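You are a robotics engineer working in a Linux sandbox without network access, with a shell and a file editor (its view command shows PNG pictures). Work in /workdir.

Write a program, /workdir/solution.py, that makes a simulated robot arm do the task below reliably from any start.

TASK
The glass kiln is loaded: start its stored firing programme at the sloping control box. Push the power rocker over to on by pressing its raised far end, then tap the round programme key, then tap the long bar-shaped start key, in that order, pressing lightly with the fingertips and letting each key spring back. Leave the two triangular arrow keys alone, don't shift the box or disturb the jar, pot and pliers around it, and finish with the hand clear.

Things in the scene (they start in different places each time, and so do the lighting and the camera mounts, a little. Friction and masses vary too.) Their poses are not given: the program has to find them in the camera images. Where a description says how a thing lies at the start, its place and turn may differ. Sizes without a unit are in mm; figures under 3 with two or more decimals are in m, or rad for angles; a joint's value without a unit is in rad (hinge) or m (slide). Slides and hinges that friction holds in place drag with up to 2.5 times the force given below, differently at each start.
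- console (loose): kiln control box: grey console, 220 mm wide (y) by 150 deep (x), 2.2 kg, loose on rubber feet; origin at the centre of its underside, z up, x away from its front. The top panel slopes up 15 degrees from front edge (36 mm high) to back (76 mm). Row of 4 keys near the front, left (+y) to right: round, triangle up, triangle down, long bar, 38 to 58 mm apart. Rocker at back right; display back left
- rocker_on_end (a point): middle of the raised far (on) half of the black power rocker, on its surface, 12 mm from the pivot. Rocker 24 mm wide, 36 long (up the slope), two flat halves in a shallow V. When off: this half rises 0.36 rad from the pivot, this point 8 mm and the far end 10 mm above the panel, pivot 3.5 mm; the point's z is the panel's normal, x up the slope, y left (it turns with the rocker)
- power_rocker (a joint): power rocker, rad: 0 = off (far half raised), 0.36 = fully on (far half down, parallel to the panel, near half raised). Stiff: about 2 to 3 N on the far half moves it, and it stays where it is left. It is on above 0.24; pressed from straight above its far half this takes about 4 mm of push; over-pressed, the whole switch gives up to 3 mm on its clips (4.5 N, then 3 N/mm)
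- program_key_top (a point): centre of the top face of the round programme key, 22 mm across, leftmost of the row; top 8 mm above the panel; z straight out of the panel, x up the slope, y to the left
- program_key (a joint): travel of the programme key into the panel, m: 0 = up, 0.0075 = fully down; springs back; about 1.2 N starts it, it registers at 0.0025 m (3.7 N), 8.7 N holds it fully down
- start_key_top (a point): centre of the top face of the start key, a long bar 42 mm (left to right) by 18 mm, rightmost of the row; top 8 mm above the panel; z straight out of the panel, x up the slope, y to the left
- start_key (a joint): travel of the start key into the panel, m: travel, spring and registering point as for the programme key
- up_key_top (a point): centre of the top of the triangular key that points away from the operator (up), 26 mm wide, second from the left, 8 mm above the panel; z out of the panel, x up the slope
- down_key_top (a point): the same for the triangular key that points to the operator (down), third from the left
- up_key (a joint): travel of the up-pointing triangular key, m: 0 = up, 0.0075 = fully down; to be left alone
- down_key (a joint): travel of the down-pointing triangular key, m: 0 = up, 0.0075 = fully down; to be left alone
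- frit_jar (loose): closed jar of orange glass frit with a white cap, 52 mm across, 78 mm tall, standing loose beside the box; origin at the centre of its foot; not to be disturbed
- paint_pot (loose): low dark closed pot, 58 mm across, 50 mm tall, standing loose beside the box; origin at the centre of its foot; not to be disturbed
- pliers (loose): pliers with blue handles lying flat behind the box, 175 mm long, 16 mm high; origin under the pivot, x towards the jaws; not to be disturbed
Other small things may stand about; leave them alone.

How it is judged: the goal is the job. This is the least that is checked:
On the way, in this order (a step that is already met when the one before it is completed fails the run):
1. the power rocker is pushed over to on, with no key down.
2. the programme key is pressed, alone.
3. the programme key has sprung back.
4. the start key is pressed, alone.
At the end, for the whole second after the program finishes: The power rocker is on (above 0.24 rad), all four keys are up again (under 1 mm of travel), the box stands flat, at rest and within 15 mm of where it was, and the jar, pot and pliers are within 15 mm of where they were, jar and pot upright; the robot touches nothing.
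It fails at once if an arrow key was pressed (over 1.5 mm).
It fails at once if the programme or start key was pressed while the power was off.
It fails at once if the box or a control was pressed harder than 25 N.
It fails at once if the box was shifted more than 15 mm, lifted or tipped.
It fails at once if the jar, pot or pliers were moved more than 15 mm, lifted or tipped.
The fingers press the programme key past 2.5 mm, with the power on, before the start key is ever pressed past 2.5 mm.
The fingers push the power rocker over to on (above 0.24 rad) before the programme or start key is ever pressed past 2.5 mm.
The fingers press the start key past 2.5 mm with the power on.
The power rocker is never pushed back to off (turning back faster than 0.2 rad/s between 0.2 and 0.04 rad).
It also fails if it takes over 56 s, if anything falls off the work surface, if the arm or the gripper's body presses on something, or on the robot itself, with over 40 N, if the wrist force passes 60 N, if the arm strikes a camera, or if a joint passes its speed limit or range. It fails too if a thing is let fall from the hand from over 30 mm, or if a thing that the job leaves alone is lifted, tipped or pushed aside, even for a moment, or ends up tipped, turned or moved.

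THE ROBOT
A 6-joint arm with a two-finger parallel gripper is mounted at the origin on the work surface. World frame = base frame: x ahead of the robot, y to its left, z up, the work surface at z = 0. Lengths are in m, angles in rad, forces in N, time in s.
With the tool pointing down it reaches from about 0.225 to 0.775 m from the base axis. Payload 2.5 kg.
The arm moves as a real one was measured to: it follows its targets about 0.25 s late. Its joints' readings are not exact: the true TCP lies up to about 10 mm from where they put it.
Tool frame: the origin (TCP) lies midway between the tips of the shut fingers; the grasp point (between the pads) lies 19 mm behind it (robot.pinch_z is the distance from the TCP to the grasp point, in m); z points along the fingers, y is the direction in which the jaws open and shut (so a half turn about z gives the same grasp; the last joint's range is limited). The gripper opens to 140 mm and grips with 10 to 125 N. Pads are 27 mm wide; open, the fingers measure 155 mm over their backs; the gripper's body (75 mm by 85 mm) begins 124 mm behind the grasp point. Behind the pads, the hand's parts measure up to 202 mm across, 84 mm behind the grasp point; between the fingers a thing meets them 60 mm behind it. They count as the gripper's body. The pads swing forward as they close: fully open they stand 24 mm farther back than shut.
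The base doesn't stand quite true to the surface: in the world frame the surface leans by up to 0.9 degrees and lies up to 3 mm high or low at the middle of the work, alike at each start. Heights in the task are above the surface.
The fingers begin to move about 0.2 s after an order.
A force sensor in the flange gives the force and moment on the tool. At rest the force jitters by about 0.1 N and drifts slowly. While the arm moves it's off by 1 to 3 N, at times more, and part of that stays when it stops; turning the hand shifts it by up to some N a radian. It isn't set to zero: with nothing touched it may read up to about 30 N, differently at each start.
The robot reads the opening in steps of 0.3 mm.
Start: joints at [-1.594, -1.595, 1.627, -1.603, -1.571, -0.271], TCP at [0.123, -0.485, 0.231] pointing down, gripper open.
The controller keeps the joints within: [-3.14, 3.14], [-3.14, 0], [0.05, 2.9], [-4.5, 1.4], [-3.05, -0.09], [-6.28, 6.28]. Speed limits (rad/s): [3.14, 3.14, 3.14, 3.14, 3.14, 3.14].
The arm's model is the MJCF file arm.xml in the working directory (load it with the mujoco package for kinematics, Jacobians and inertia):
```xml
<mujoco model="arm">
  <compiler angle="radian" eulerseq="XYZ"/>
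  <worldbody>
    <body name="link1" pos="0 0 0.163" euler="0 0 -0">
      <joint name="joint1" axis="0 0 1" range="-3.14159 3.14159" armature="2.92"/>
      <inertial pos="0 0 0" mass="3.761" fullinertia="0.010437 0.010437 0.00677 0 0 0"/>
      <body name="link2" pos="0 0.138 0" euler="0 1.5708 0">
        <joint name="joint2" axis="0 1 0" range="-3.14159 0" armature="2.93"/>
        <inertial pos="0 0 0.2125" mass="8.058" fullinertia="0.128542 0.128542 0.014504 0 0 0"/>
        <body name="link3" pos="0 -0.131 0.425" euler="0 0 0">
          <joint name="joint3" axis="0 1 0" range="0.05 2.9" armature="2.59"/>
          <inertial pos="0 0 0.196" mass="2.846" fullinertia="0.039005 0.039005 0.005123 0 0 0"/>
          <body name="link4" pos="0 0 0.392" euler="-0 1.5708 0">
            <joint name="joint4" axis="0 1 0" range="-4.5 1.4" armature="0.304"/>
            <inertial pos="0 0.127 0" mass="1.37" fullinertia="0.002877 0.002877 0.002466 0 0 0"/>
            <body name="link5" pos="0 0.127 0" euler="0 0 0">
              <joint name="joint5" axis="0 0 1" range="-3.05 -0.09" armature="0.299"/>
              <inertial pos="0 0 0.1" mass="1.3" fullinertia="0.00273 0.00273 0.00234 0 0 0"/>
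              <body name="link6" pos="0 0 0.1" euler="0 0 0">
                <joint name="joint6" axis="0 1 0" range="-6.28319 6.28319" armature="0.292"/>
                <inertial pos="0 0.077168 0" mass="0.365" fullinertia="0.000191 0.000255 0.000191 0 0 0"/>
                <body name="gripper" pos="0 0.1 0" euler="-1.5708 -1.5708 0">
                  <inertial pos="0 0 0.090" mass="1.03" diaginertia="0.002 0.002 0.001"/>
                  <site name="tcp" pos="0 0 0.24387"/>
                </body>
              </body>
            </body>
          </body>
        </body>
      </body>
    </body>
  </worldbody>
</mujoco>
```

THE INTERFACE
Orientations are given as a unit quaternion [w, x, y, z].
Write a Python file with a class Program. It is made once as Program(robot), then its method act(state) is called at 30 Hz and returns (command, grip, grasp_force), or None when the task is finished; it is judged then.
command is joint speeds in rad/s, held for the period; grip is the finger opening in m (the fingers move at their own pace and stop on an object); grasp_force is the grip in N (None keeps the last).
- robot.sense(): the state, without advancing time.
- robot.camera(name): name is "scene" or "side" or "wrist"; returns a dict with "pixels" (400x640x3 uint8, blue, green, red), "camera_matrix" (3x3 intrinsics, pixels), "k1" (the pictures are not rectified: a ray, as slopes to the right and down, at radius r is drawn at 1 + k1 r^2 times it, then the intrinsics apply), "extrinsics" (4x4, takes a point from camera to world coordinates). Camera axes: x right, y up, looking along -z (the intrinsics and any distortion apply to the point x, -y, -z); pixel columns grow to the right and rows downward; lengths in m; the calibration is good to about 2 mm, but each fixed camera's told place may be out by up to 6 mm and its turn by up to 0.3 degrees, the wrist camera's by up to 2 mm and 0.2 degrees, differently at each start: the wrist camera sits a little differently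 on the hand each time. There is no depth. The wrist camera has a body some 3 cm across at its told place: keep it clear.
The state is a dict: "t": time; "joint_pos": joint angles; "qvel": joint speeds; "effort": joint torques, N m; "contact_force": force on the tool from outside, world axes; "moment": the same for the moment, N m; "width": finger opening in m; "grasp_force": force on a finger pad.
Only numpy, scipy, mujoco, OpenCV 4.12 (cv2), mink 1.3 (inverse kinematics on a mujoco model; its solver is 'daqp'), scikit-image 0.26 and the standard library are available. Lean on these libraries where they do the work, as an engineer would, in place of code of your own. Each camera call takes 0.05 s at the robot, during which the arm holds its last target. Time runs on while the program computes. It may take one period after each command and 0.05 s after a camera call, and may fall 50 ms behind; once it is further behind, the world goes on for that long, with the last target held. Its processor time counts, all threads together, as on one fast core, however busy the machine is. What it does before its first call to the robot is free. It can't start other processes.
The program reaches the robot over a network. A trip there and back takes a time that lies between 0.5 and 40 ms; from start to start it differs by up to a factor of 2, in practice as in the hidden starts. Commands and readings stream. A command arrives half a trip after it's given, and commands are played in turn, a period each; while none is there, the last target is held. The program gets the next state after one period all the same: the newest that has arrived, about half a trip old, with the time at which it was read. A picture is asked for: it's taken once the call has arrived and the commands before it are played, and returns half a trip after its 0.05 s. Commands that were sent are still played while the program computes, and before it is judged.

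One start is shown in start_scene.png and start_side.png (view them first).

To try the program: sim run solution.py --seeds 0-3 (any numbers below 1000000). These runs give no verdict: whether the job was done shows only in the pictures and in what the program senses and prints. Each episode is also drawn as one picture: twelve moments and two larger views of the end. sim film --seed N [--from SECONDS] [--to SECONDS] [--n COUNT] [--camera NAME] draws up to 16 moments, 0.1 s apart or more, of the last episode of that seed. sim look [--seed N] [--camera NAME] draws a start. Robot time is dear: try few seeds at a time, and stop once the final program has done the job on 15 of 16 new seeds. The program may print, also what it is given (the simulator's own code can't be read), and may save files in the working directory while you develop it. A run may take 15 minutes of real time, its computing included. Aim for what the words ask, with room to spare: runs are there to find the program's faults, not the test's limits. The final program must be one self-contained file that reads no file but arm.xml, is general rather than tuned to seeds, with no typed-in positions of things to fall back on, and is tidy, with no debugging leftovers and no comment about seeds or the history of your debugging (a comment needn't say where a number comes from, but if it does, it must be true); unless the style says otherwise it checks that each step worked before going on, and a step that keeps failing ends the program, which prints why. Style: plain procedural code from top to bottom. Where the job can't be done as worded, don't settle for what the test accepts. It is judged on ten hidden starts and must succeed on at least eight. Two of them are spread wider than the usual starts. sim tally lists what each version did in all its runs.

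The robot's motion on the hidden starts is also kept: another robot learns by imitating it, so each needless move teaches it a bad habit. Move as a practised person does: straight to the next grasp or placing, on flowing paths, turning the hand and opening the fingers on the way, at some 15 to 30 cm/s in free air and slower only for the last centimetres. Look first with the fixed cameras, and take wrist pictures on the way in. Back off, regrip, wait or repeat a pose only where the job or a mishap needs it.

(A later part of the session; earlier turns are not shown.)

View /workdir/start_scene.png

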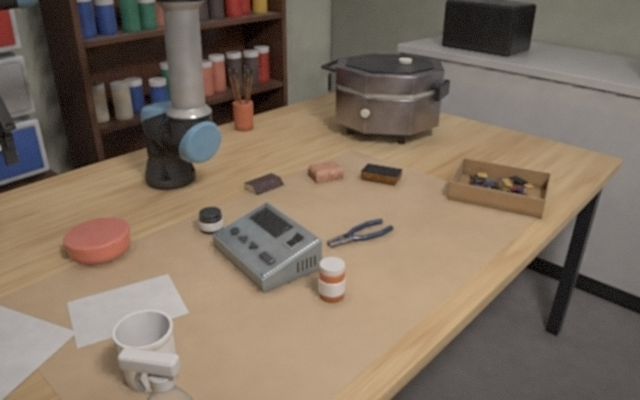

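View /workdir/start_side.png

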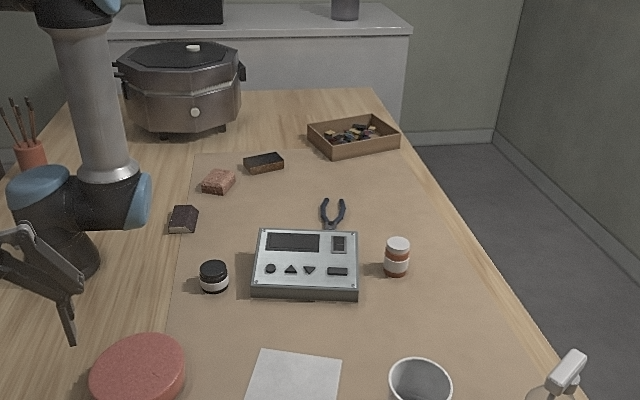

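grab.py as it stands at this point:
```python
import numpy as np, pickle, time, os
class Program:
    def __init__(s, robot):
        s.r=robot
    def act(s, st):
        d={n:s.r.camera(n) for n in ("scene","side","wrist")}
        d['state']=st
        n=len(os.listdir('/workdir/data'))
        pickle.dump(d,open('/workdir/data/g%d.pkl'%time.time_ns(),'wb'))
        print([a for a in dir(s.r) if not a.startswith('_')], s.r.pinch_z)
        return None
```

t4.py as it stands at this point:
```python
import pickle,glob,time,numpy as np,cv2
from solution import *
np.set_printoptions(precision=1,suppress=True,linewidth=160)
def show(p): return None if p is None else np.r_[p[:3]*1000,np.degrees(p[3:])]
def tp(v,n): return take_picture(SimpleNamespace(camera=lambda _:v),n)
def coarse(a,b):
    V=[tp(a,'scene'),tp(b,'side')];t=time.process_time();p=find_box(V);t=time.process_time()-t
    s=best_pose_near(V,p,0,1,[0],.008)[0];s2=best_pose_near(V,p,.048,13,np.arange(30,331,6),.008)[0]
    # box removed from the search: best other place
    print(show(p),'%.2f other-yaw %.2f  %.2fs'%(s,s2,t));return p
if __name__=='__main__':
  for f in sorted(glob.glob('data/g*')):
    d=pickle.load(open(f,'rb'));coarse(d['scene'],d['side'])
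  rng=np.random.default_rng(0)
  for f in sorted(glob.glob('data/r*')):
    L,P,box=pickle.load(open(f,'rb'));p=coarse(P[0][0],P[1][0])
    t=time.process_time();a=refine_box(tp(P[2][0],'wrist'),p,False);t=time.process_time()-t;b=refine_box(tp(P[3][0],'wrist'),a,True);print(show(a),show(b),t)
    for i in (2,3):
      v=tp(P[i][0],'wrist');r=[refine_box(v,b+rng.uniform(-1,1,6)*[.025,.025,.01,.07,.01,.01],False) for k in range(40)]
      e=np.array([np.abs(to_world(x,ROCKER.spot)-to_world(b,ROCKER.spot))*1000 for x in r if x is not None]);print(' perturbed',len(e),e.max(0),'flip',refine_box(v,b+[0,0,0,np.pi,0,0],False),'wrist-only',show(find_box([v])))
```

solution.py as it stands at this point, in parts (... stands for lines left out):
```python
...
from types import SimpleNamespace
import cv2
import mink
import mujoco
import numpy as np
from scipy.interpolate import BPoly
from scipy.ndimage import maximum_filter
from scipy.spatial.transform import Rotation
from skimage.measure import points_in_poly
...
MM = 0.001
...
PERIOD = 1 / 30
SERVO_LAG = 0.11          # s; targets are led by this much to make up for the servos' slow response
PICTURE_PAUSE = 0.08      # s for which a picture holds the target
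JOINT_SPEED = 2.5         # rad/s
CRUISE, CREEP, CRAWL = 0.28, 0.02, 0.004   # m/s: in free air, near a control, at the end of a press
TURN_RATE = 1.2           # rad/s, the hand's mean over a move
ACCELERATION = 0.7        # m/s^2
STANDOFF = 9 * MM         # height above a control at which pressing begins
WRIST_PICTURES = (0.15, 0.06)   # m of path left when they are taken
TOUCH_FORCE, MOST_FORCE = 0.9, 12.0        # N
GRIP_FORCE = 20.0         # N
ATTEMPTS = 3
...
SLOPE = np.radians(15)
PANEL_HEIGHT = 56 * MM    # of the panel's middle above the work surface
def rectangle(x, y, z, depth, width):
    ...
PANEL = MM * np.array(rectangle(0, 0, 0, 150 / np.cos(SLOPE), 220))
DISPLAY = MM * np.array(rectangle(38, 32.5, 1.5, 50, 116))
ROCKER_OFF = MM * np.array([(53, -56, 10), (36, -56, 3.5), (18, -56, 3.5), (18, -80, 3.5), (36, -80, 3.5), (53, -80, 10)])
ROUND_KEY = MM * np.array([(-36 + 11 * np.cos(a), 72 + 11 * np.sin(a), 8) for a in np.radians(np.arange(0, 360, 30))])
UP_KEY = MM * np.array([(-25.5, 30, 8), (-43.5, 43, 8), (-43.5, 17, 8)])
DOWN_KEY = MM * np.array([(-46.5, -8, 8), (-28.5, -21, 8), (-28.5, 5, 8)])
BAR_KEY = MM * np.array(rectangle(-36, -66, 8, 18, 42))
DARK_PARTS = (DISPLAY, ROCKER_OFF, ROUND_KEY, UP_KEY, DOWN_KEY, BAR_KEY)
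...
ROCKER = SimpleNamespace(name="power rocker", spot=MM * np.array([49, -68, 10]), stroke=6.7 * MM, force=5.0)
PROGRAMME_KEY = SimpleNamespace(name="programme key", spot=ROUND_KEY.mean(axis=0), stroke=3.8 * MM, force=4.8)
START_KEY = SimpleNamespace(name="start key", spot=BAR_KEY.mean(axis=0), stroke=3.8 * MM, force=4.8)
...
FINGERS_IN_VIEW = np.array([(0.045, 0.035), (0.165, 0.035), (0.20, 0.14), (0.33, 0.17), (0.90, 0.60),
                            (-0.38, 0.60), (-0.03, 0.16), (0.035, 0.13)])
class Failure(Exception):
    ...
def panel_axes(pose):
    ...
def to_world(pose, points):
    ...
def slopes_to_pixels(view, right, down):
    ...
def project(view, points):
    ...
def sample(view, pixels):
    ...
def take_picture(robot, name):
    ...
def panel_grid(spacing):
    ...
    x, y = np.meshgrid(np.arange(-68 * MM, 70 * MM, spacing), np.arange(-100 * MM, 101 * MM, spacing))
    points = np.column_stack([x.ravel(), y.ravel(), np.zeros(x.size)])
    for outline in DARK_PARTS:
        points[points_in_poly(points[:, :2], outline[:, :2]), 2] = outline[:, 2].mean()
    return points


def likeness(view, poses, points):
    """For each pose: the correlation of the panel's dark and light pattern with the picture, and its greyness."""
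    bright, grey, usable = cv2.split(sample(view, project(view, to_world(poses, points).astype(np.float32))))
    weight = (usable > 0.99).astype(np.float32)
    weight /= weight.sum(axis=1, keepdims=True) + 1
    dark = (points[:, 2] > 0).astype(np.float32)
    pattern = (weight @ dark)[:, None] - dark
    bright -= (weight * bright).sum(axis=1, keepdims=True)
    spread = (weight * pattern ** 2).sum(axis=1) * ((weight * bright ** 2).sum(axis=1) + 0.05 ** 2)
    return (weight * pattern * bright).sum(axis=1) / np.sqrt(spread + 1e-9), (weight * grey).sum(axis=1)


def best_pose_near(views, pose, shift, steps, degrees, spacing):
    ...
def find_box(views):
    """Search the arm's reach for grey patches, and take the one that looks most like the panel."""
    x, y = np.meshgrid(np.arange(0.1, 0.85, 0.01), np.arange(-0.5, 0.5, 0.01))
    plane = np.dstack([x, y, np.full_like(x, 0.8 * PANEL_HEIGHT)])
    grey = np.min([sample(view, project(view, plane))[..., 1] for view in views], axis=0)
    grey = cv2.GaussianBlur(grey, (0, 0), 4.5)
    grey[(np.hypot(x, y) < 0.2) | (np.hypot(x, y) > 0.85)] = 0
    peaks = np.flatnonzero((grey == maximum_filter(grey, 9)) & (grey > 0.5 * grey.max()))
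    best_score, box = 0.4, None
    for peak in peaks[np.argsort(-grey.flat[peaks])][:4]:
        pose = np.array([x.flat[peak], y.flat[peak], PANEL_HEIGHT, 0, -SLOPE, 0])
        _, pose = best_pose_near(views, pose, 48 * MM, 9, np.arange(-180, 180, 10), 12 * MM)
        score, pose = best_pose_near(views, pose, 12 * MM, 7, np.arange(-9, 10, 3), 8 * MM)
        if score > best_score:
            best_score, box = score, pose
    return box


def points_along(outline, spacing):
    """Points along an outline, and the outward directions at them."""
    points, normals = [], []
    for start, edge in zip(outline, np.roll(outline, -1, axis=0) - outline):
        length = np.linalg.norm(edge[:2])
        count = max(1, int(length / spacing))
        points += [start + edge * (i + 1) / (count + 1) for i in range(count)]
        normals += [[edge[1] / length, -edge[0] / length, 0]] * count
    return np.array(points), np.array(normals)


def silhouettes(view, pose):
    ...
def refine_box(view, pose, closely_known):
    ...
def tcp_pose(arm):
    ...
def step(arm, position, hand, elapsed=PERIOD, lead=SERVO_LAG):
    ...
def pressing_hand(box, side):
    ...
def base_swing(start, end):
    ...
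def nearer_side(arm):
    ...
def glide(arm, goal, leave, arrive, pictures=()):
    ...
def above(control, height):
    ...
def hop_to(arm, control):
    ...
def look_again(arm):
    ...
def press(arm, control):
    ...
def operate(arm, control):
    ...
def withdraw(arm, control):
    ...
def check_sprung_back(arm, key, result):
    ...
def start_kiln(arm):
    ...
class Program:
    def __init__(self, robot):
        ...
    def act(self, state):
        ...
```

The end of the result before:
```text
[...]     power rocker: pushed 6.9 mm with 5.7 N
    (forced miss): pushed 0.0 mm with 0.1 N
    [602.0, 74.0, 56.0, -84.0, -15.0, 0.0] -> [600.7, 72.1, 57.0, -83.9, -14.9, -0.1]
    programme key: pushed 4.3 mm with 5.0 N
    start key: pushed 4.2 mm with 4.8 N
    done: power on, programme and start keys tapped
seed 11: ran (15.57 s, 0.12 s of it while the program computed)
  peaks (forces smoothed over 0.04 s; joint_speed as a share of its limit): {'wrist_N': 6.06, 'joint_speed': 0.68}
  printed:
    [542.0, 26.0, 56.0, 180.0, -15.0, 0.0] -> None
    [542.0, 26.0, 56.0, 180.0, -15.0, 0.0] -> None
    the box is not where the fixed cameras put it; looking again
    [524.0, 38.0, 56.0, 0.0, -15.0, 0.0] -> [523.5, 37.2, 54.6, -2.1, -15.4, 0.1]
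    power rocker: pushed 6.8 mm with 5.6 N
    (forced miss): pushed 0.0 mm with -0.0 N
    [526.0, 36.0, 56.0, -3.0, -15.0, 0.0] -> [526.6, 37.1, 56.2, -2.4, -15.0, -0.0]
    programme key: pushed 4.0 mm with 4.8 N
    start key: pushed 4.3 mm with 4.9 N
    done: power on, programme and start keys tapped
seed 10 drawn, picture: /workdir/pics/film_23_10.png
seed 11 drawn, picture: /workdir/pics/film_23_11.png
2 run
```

```bash
cd /workdir; sed -i 's/best_score, box = 0.4, None/best_score, box = 0.3, None/' solution.py; sim run solution.py --seeds 1000-1007
```

```text
seed 1000: ran (11.0 s, 0.07 s of it while the program computed)
  peaks (forces smoothed over 0.04 s; joint_speed as a share of its limit): {'wrist_N': 6.93, 'joint_speed': 0.29}
  printed:
    power rocker: pushed 6.8 mm with 5.2 N
    programme key: pushed 4.3 mm with 5.0 N
    start key: pushed 4.2 mm with 4.9 N
    done: power on, programme and start keys tapped
seed 1001: ran (10.67 s, 0.07 s of it while the program computed)
  peaks (forces smoothed over 0.04 s; joint_speed as a share of its limit): {'wrist_N': 8.03, 'joint_speed': 0.27}
  printed:
    power rocker: pushed 7.0 mm with 5.7 N
    programme key: pushed 4.1 mm with 5.4 N
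    start key: pushed 4.2 mm with 5.0 N
    done: power on, programme and start keys tapped
seed 1002: ran (10.93 s, 0.13 s of it while the program computed)
  peaks (forces smoothed over 0.04 s; joint_speed as a share of its limit): {'wrist_N': 6.8, 'joint_speed': 0.29}
  printed:
    power rocker: pushed 7.3 mm with 5.0 N
    programme key: pushed 4.4 mm with 5.2 N
    start key: pushed 4.3 mm with 4.8 N
    done: power on, programme and start keys tapped
seed 1003: ran (10.8 s, 0.15 s of it while the program computed)
  peaks (forces smoothed over 0.04 s; joint_speed as a share of its limit): {'wrist_N': 6.28, 'joint_speed': 0.29}
  printed:
    power rocker: pushed 7.0 mm with 5.4 N
    programme key: pushed 4.2 mm with 4.8 N
    start key: pushed 4.4 mm with 5.1 N
    done: power on, programme and start keys tapped
seed 1004: ran (10.79 s, 0.15 s of it while the program computed)
  peaks (forces smoothed over 0.04 s; joint_speed as a share of its limit): {'wrist_N': 6.11, 'joint_speed': 0.3}
  printed:
    power rocker: pushed 6.8 mm with 5.4 N
    programme key: pushed 3.9 mm with 4.9 N
    start key: pushed 4.3 mm with 4.9 N
    done: power on, programme and start keys tapped
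seed 1005: ran (11.37 s, 0.16 s of it while the program computed)
  peaks (forces smoothed over 0.04 s; joint_speed as a share of its limit): {'wrist_N': 6.27, 'joint_speed': 0.4}
  printed:
    power rocker: pushed 6.7 mm with 5.3 N
    programme key: pushed 4.3 mm with 4.9 N
    start key: pushed 4.0 mm with 5.0 N
    done: power on, programme and start keys tapped
seed 1006: ran (10.97 s, 0.12 s of it while the program computed)
  peaks (forces smoothed over 0.04 s; joint_speed as a share of its limit): {'wrist_N': 7.66, 'joint_speed': 0.25}
  printed:
    power rocker: pushed 6.9 mm with 5.1 N
    programme key: pushed 4.3 mm with 5.1 N
    start key: pushed 4.0 mm with 4.9 N
    done: power on, programme and start keys tapped
seed 1007: ran (7.1 s, 0.31 s of it while the program computed)
  peaks (forces smoothed over 0.04 s; joint_speed as a share of its limit): {'wrist_N': 2.74, 'joint_speed': 0.52}
  printed:
    the box is not where the fixed cameras put it; looking again
    stopped: the wrist camera cannot make out the control box
seed 1000 drawn, picture: /workdir/pics/film_31_1000.png
seed 1001 drawn, picture: /workdir/pics/film_31_1001.png
seed 1002 drawn, picture: /workdir/pics/film_31_1002.png
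seed 1003 drawn, picture: /workdir/pics/film_31_1003.png
seed 1004 drawn, picture: /workdir/pics/film_31_1004.png
seed 1005 drawn, picture: /workdir/pics/film_31_1005.png
seed 1006 drawn, picture: /workdir/pics/film_31_1006.png
seed 1007 drawn, picture: /workdir/pics/film_31_1007.png
8 run
```

View /workdir/pics/film_31_1007.png

```bash
cd /workdir; sim run grab.py --seeds 1007 >/dev/null; python - <<'E'
import pickle,glob
from t4 import *
d=pickle.load(open(sorted(glob.glob('data/g*'))[-1],'rb'));coarse(d['scene'],d['side'])
V=[tp(d[n],n) for n in ('scene','side')]
cv2.imwrite('pics/m.png',np.vstack([np.hstack([v['pixels'] for v in V]),np.hstack([cv2.cvtColor(np.uint8(v['layers'][...,1]*255),8) for v in V])]))
E
```

View /workdir/pics/m.png

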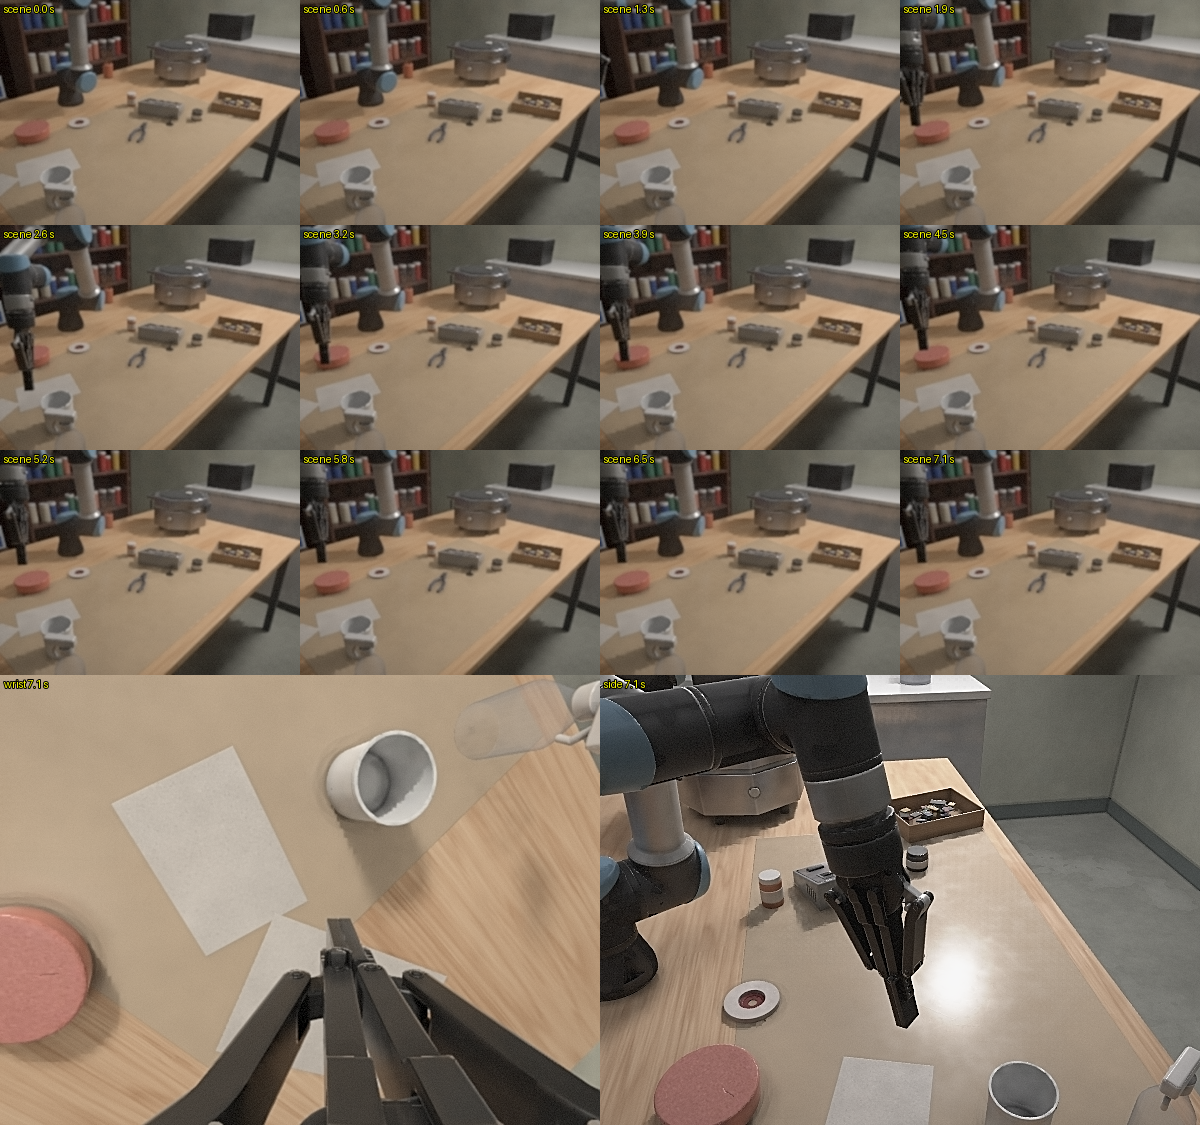

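```text
[ 584. -432.   56.  -43.  -15.    0.] 0.48 other-yaw 0.47  0.69s
```

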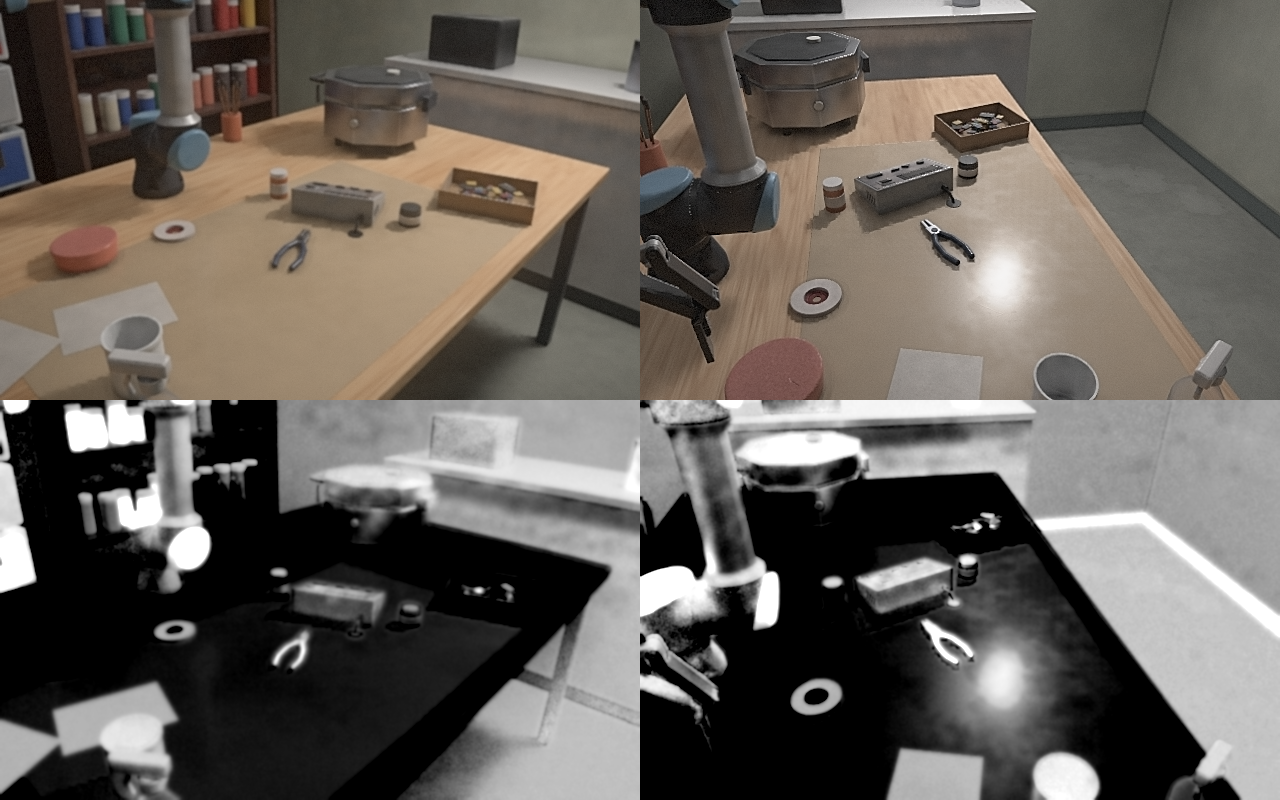

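```bash
cd /workdir; sim run grab.py --seeds 100-147 | tail -1; cp solution.py old.py; python - <<'E'
s=open('solution.py').read()
a=s.index("def likeness");b=s.index("def points_along")
s=s[:a]+'''def wedge_corners(grow):
    """The box's corners, top then bottom, with every face moved out by `grow`."""
    down = -np.array([np.sin(SLOPE), 0, np.cos(SLOPE)])
    top = PANEL + grow * np.sign(PANEL) + [0, 0, grow]
    return np.vstack([top, top + np.outer(PANEL_HEIGHT + grow - top @ down, down)])


def pattern_match(view, poses, points):
    """For each pose: the correlation of the panel's dark and light pattern with the picture."""
    bright, _, usable = cv2.split(sample(view, project(view, to_world(poses, points).astype(np.float32))))
    weight = (usable > 0.99).astype(np.float32)
    weight /= weight.sum(axis=1, keepdims=True) + 1
    dark = (points[:, 2] > 0).astype(np.float32)
    pattern = (weight @ dark)[:, None] - dark
    bright -= (weight * bright).sum(axis=1, keepdims=True)
    spread = (weight * pattern ** 2).sum(axis=1) * ((weight * bright ** 2).sum(axis=1) + 0.05 ** 2)
    return (weight * pattern * bright).sum(axis=1) / np.sqrt(spread + 1e-9)


def outline_match(view, poses):
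    """For each pose: how much of the box's silhouette is greyer just inside than just outside."""
    shares = np.linspace(0.1, 0.9, 5)[:, None, None]
    ends = np.array([wedge_corners(grow)[BOX_EDGES] for grow in (-6 * MM, 6 * MM)])
    points = ends[:, None, :, 0] * shares + ends[:, None, :, 1] * (1 - shares)
    seen = sample(view, project(view, to_world(poses, points.reshape(-1, 3)).astype(np.float32)))
    inside, outside = np.moveaxis(seen.reshape(len(poses), *points.shape), 1, 0)
    contrast = np.clip((inside - outside)[..., 1] / 0.2, -1, 1)

    # An edge is on the silhouette if just one of its two faces is turned to the camera.
    a, b, c = np.moveaxis(wedge_corners(0)[BOX_FACES[:, :3]], 1, 0)
    normals = np.cross(b - a, c - b)
    eyes = np.einsum("pi,pij->pj", view["extrinsics"][:3, 3] - poses[:, :3], panel_axes(poses))
    facing = eyes @ normals.T > (a * normals).sum(axis=1)
    borders = np.array([[set(edge) <= set(face) for edge in BOX_EDGES] for face in BOX_FACES], int)
    weight = (facing @ borders == 1)[:, None] & (inside[..., 2] * outside[..., 2] > 0.99)
    return (weight * contrast).sum(axis=(1, 2)) / (weight.sum(axis=(1, 2)) + 2)


def best_pose_near(views, pose, shift, steps, degrees, spacing):
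    """Try a grid of shifts and turns of `pose`. Returns the best score (at most 1) and its pose."""
    shifts = np.linspace(-shift, shift, steps)
    changes = np.stack(np.meshgrid(shifts, shifts, np.radians(degrees)), axis=-1).reshape(-1, 3)
    poses = np.tile(pose, (len(changes), 1))
    poses[:, [0, 1, 3]] += changes
    points = panel_grid(spacing)
    scores = np.mean([(pattern_match(view, poses, points), outline_match(view, poses)) for view in views], axis=(0, 1))
    return scores.max(), poses[scores.argmax()]


def find_box(views):
    """Search the arm's reach for grey patches, and take the one that looks most like the box."""
    x, y = np.meshgrid(np.arange(0.1, 0.85, 0.01), np.arange(-0.5, 0.5, 0.01))
    plane = np.dstack([x, y, np.full_like(x, 0.7 * PANEL_HEIGHT)])
    grey = np.min([sample(view, project(view, plane))[..., 1] for view in views], axis=0)
    grey = cv2.GaussianBlur(grey, (0, 0), 4.5)
    grey[(np.hypot(x, y) < 0.2) | (np.hypot(x, y) > 0.85)] = 0
    peaks = np.flatnonzero((grey == maximum_filter(grey, 9)) & (grey > 0.25 * grey.max()))
    best_score, box = 0.4, None
    global DBG; DBG=[]
    for peak in peaks[np.argsort(-grey.flat[peaks])][:6]:
        pose = np.array([x.flat[peak], y.flat[peak], PANEL_HEIGHT, 0, -SLOPE, 0])
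        _, pose = best_pose_near(views, pose, 48 * MM, 9, np.arange(-180, 180, 10), 12 * MM)
        score, pose = best_pose_near(views, pose, 12 * MM, 7, np.arange(-9, 10, 3), 8 * MM)
        DBG.append((score,grey.flat[peak],np.hypot(pose[0]-x.flat[peak],pose[1]-y.flat[peak])*1000))
        if score > best_score:
            best_score, box = score, pose
    return box


'''+s[b:]
s=s.replace("""BAR_KEY)

# A press""","""BAR_KEY)

# The box as a wedge: corners 0 to 3 are the panel's, 4 to 7 lie below them. Faces run anticlockwise from outside.
BOX_EDGES = np.array([(0, 1), (1, 2), (2, 3), (3, 0), (4, 5), (5, 6), (6, 7), (7, 4), (0, 4), (1, 5), (2, 6), (3, 7)])
BOX_FACES = np.array([(0, 1, 2, 3), (7, 6, 5, 4), (1, 0, 4, 5), (2, 1, 5, 6), (3, 2, 6, 7), (0, 3, 7, 4)])

# A press""")
open('solution.py','w').write(s)
E
cat > t7.py <<'E'
import pickle,glob,time,solution,old
from t4 import *
print(wedge_corners(0)*1000)
ims=[]
for f in sorted(glob.glob('data/g*')):
    d=pickle.load(open(f,'rb'));V=[tp(d[n],n) for n in ('scene','side')];t=time.process_time();p=find_box(V);t=time.process_time()-t
    D=np.array(solution.DBG);i=D[:,0].argmax();o=old.find_box(V)
    s2=best_pose_near(V,p,.048,13,np.arange(30,331,6),.008)[0]
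    print(show(p)[[0,1,3]],'score %.2f rank %d/%d grey %.2f off %2.0f other-place %.2f other-yaw %.2f %.2fs'%(D[i,0],i,len(D),D[i,1],D[i,2],np.r_[np.delete(D[:,0],i),0].max(),s2,t),'old differs' if np.abs(o-p).max()>.2 else '')
    im=cv2.resize(V[1]['pixels'],None,fx=1.5,fy=1.5);c=project(V[1],to_world(p,wedge_corners(0)))*1.5
    cv2.polylines(im,[np.int32(c[:4])],True,(0,255,0));cv2.circle(im,np.int32(project(V[1],to_world(p,ROCKER_OFF.mean(0)))*1.5),2,(0,0,255),-1)
    ims.append(cv2.getRectSubPix(im,(230,170),tuple(c.mean(0))))
ims+=[ims[0]*0]*(-len(ims)%8)
cv2.imwrite('pics/m.png',np.vstack([np.hstack(ims[i:i+8]) for i in range(0,len(ims),8)]))
E
OMP_NUM_THREADS=1 python t7.py
```

View /workdir/pics/m.png

```text
48 run
[[  77.6  110.     0. ]
 [ -77.6  110.     0. ]
 [ -77.6 -110.     0. ]
 [  77.6 -110.     0. ]
 [  58.   110.   -73.5]
 [ -86.9  110.   -34.7]
 [ -86.9 -110.   -34.7]
 [  58.  -110.   -73.5]]
[622.  82. -63.] score 0.55 rank 0/4 grey 0.55 off 11 other-place 0.33 other-yaw 0.33 0.50s 
[630. -98. 120.] score 0.79 rank 0/4 grey 0.91 off  8 other-place 0.32 other-yaw 0.44 0.47s 
[566. -42.  64.] score 0.70 rank 0/3 grey 0.92 off 13 other-place 0.37 other-yaw 0.38 0.35s 
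[592. -74. -57.] score 0.56 rank 0/4 grey 0.67 off  9 other-place 0.29 other-yaw 0.36 0.47s 
[496. 170. -24.] score 0.56 rank 0/5 grey 0.59 off 16 other-place 0.31 other-yaw 0.33 0.63s 
[498.  12. -27.] score 0.65 rank 1/4 grey 0.41 off 33 other-place 0.35 other-yaw 0.38 0.44s 
[488.  76. -20.] score 0.66 rank 0/5 grey 0.54 off  9 other-place 0.37 other-yaw 0.40 0.63s 
[514. -12.  20.] score 0.79 rank 0/4 grey 0.71 off 18 other-place 0.34 other-yaw 0.39 0.44s 
[ 512. -156.   50.] score 0.80 rank 0/3 grey 0.84 off 20 other-place 0.29 other-yaw 0.36 0.33s 
[602.  72.  70.] score 0.82 rank 0/2 grey 0.87 off 11 other-place 0.30 other-yaw 0.45 0.21s 
[600.  88. -80.] score 0.53 rank 0/5 grey 0.47 off 23 other-place 0.34 other-yaw 0.32 0.55s 
[524.  46.   0.] score 0.73 rank 0/4 grey 0.66 off 56 other-place 0.28 other-yaw 0.32 0.45s 
[478. 258. -66.] score 0.49 rank 0/4 grey 0.45 off 14 other-place 0.37 other-yaw 0.32 0.45s old differs
[528. -54.  73.] score 0.80 rank 0/3 grey 0.92 off 13 other-place 0.32 other-yaw 0.44 0.41s 
[594. 102. -46.] score 0.70 rank 0/4 grey 0.63 off 18 other-place 0.32 other-yaw 0.35 0.52s 
[480. -54.  83.] score 0.60 rank 0/3 grey 0.91 off  4 other-place 0.37 other-yaw 0.33 0.41s 
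[578.  86. -20.] score 0.62 rank 0/5 grey 0.75 off 25 other-place 0.31 other-yaw 0.35 0.66s 
[536.  80.   7.] score 0.72 rank 0/4 grey 0.74 off  4 other-place 0.34 other-yaw 0.37 0.52s 
[624.  54.  50.] score 0.77 rank 0/3 grey 0.80 off 16 other-place 0.32 other-yaw 0.39 0.41s 
[518.  56.  30.] score 0.73 rank 0/5 grey 0.69 off 25 other-place 0.36 other-yaw 0.39 0.69s 
[ 516. -128.  -37.] score 0.59 rank 1/6 grey 0.57 off 28 other-place 0.30 other-yaw 0.33 0.73s 
[506.   4.  43.] score 0.81 rank 0/3 grey 0.76 off  6 other-place 0.32 other-yaw 0.41 0.36s 
[582. 206. -53.] score 0.67 rank 0/3 grey 0.73 off 18 other-place 0.33 other-yaw 0.36 0.35s 
[674. 130. -37.] score 0.66 rank 0/4 grey 0.71 off 16 other-place 0.28 other-yaw 0.42 0.45s 
[ 616.  -88. -100.] score 0.74 rank 0/3 grey 0.80 off 13 other-place 0.33 other-yaw 0.42 0.40s 
[ 508.  140. -130.] score 0.73 rank 0/4 grey 0.71 off 12 other-place 0.33 other-yaw 0.34 0.48s 
[478.  66. -13.] score 0.47 rank 0/4 grey 0.61 off 27 other-place 0.31 other-yaw 0.38 0.51s 
[500. -76.  13.] score 0.76 rank 0/4 grey 0.73 off 24 other-place 0.29 other-yaw 0.37 0.51s 
[544. 148. -33.] score 0.66 rank 0/3 grey 0.63 off 18 other-place 0.28 other-yaw 0.43 0.35s 
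[476. 208.  23.] score 0.68 rank 0/3 grey 0.78 off 20 other-place 0.33 other-yaw 0.36 0.37s 
[500. 168.  16.] score 0.55 rank 0/3 grey 0.75 off 23 other-place 0.32 other-yaw 0.32 0.36s 
[ 670. -138.  -40.] score 0.68 rank 0/3 grey 0.68 off 23 other-place 0.31 other-yaw 0.40 0.40s 
[622. -94.  27.] score 0.74 rank 0/4 grey 0.77 off 13 other-place 0.34 other-yaw 0.38 0.48s 
[ 512. -144.  -27.] score 0.76 rank 0/3 grey 0.60 off 20 other-place 0.32 other-yaw 0.40 0.38s 
[572.  88. -53.] score 0.70 rank 0/3 grey 0.65 off 11 other-place 0.30 other-yaw 0.36 0.39s 
[646.   4. -70.] score 0.74 rank 0/5 grey 0.70 off  6 other-place 0.30 other-yaw 0.38 0.69s 
[508. -80.  -7.] score 0.66 rank 0/4 grey 0.74 off 12 other-place 0.33 other-yaw 0.40 0.51s 
[556. 142. -33.] score 0.66 rank 0/4 grey 0.64 off 13 other-place 0.30 other-yaw 0.43 0.53s 
[582. -74.  80.] score 0.76 rank 0/2 grey 0.86 off  9 other-place 0.33 other-yaw 0.36 0.27s 
[622.  34. 100.] score 0.82 rank 0/3 grey 0.91 off 18 other-place 0.29 other-yaw 0.50 0.38s 
[ 574. -154.  137.] score 0.82 rank 0/2 grey 0.90 off  6 other-place 0.37 other-yaw 0.48 0.28s 
[ 450. -214.   30.] score 0.54 rank 0/3 grey 0.68 off  4 other-place 0.32 other-yaw 0.30 0.35s 
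[624.  28. -54.] score 0.68 rank 0/5 grey 0.63 off 13 other-place 0.35 other-yaw 0.34 0.54s 
[ 570. -230.   83.] score 0.88 rank 0/2 grey 0.92 off  0 other-place 0.40 other-yaw 0.42 0.23s 
[498. 100. -70.] score 0.62 rank 0/3 grey 0.63 off 12 other-place 0.30 other-yaw 0.35 0.36s 
[ 574. -190.   53.] score 0.73 rank 0/3 grey 0.83 off 20 other-place 0.25 other-yaw 0.34 0.32s 
[548. -64.   0.] score 0.77 rank 0/5 grey 0.65 off 37 other-place 0.33 other-yaw 0.37 0.56s 
[580. 216.  -4.] score 0.63 rank 0/4 grey 0.66 off 24 other-place 0.35 other-yaw 0.33 0.38s 
[558. -44.  70.] score 0.78 rank 0/3 grey 0.80 off 13 other-place 0.31 other-yaw 0.38 0.31s 
[ 634.    4. -123.] score 0.69 rank 0/3 grey 0.65 off 29 other-place 0.36 other-yaw 0.40 0.33s 
[548. -28.  43.] score 0.84 rank 0/3 grey 0.73 off 17 other-place 0.32 other-yaw 0.40 0.32s 
[606. 138. -83.] score 0.62 rank 0/5 grey 0.74 off 13 other-place 0.31 other-yaw 0.38 0.52s 
[660. -50. -40.] score 0.71 rank 0/4 grey 0.69 off 20 other-place 0.31 other-yaw 0.40 0.45s 
[522. 174. -60.] score 0.65 rank 0/4 grey 0.58 off  9 other-place 0.29 other-yaw 0.33 0.47s 
[624. -18. -33.] score 0.65 rank 0/5 grey 0.71 off  9 other-place 0.33 other-yaw 0.35 0.51s 
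[516.  -8.  17.] score 0.63 rank 0/5 grey 0.64 off 13 other-place 0.32 other-yaw 0.30 0.55s 
[496.  10.  13.] score 0.65 rank 0/5 grey 0.69 off 47 other-place 0.34 other-yaw 0.37 0.58s 
[ 554. -178.   43.] score 0.82 rank 0/3 grey 0.83 off  9 other-place 0.35 other-yaw 0.38 0.32s 
[660.  86. -34.] score 0.60 rank 0/4 grey 0.58 off 26 other-place 0.35 other-yaw 0.38 0.44s 
[628. -52. -67.] score 0.71 rank 0/3 grey 0.50 off 17 other-place 0.31 other-yaw 0.39 0.34s 
[ 586. -124.   57.] score 0.84 rank 0/3 grey 0.93 off  6 other-place 0.36 other-yaw 0.42 0.31s
```

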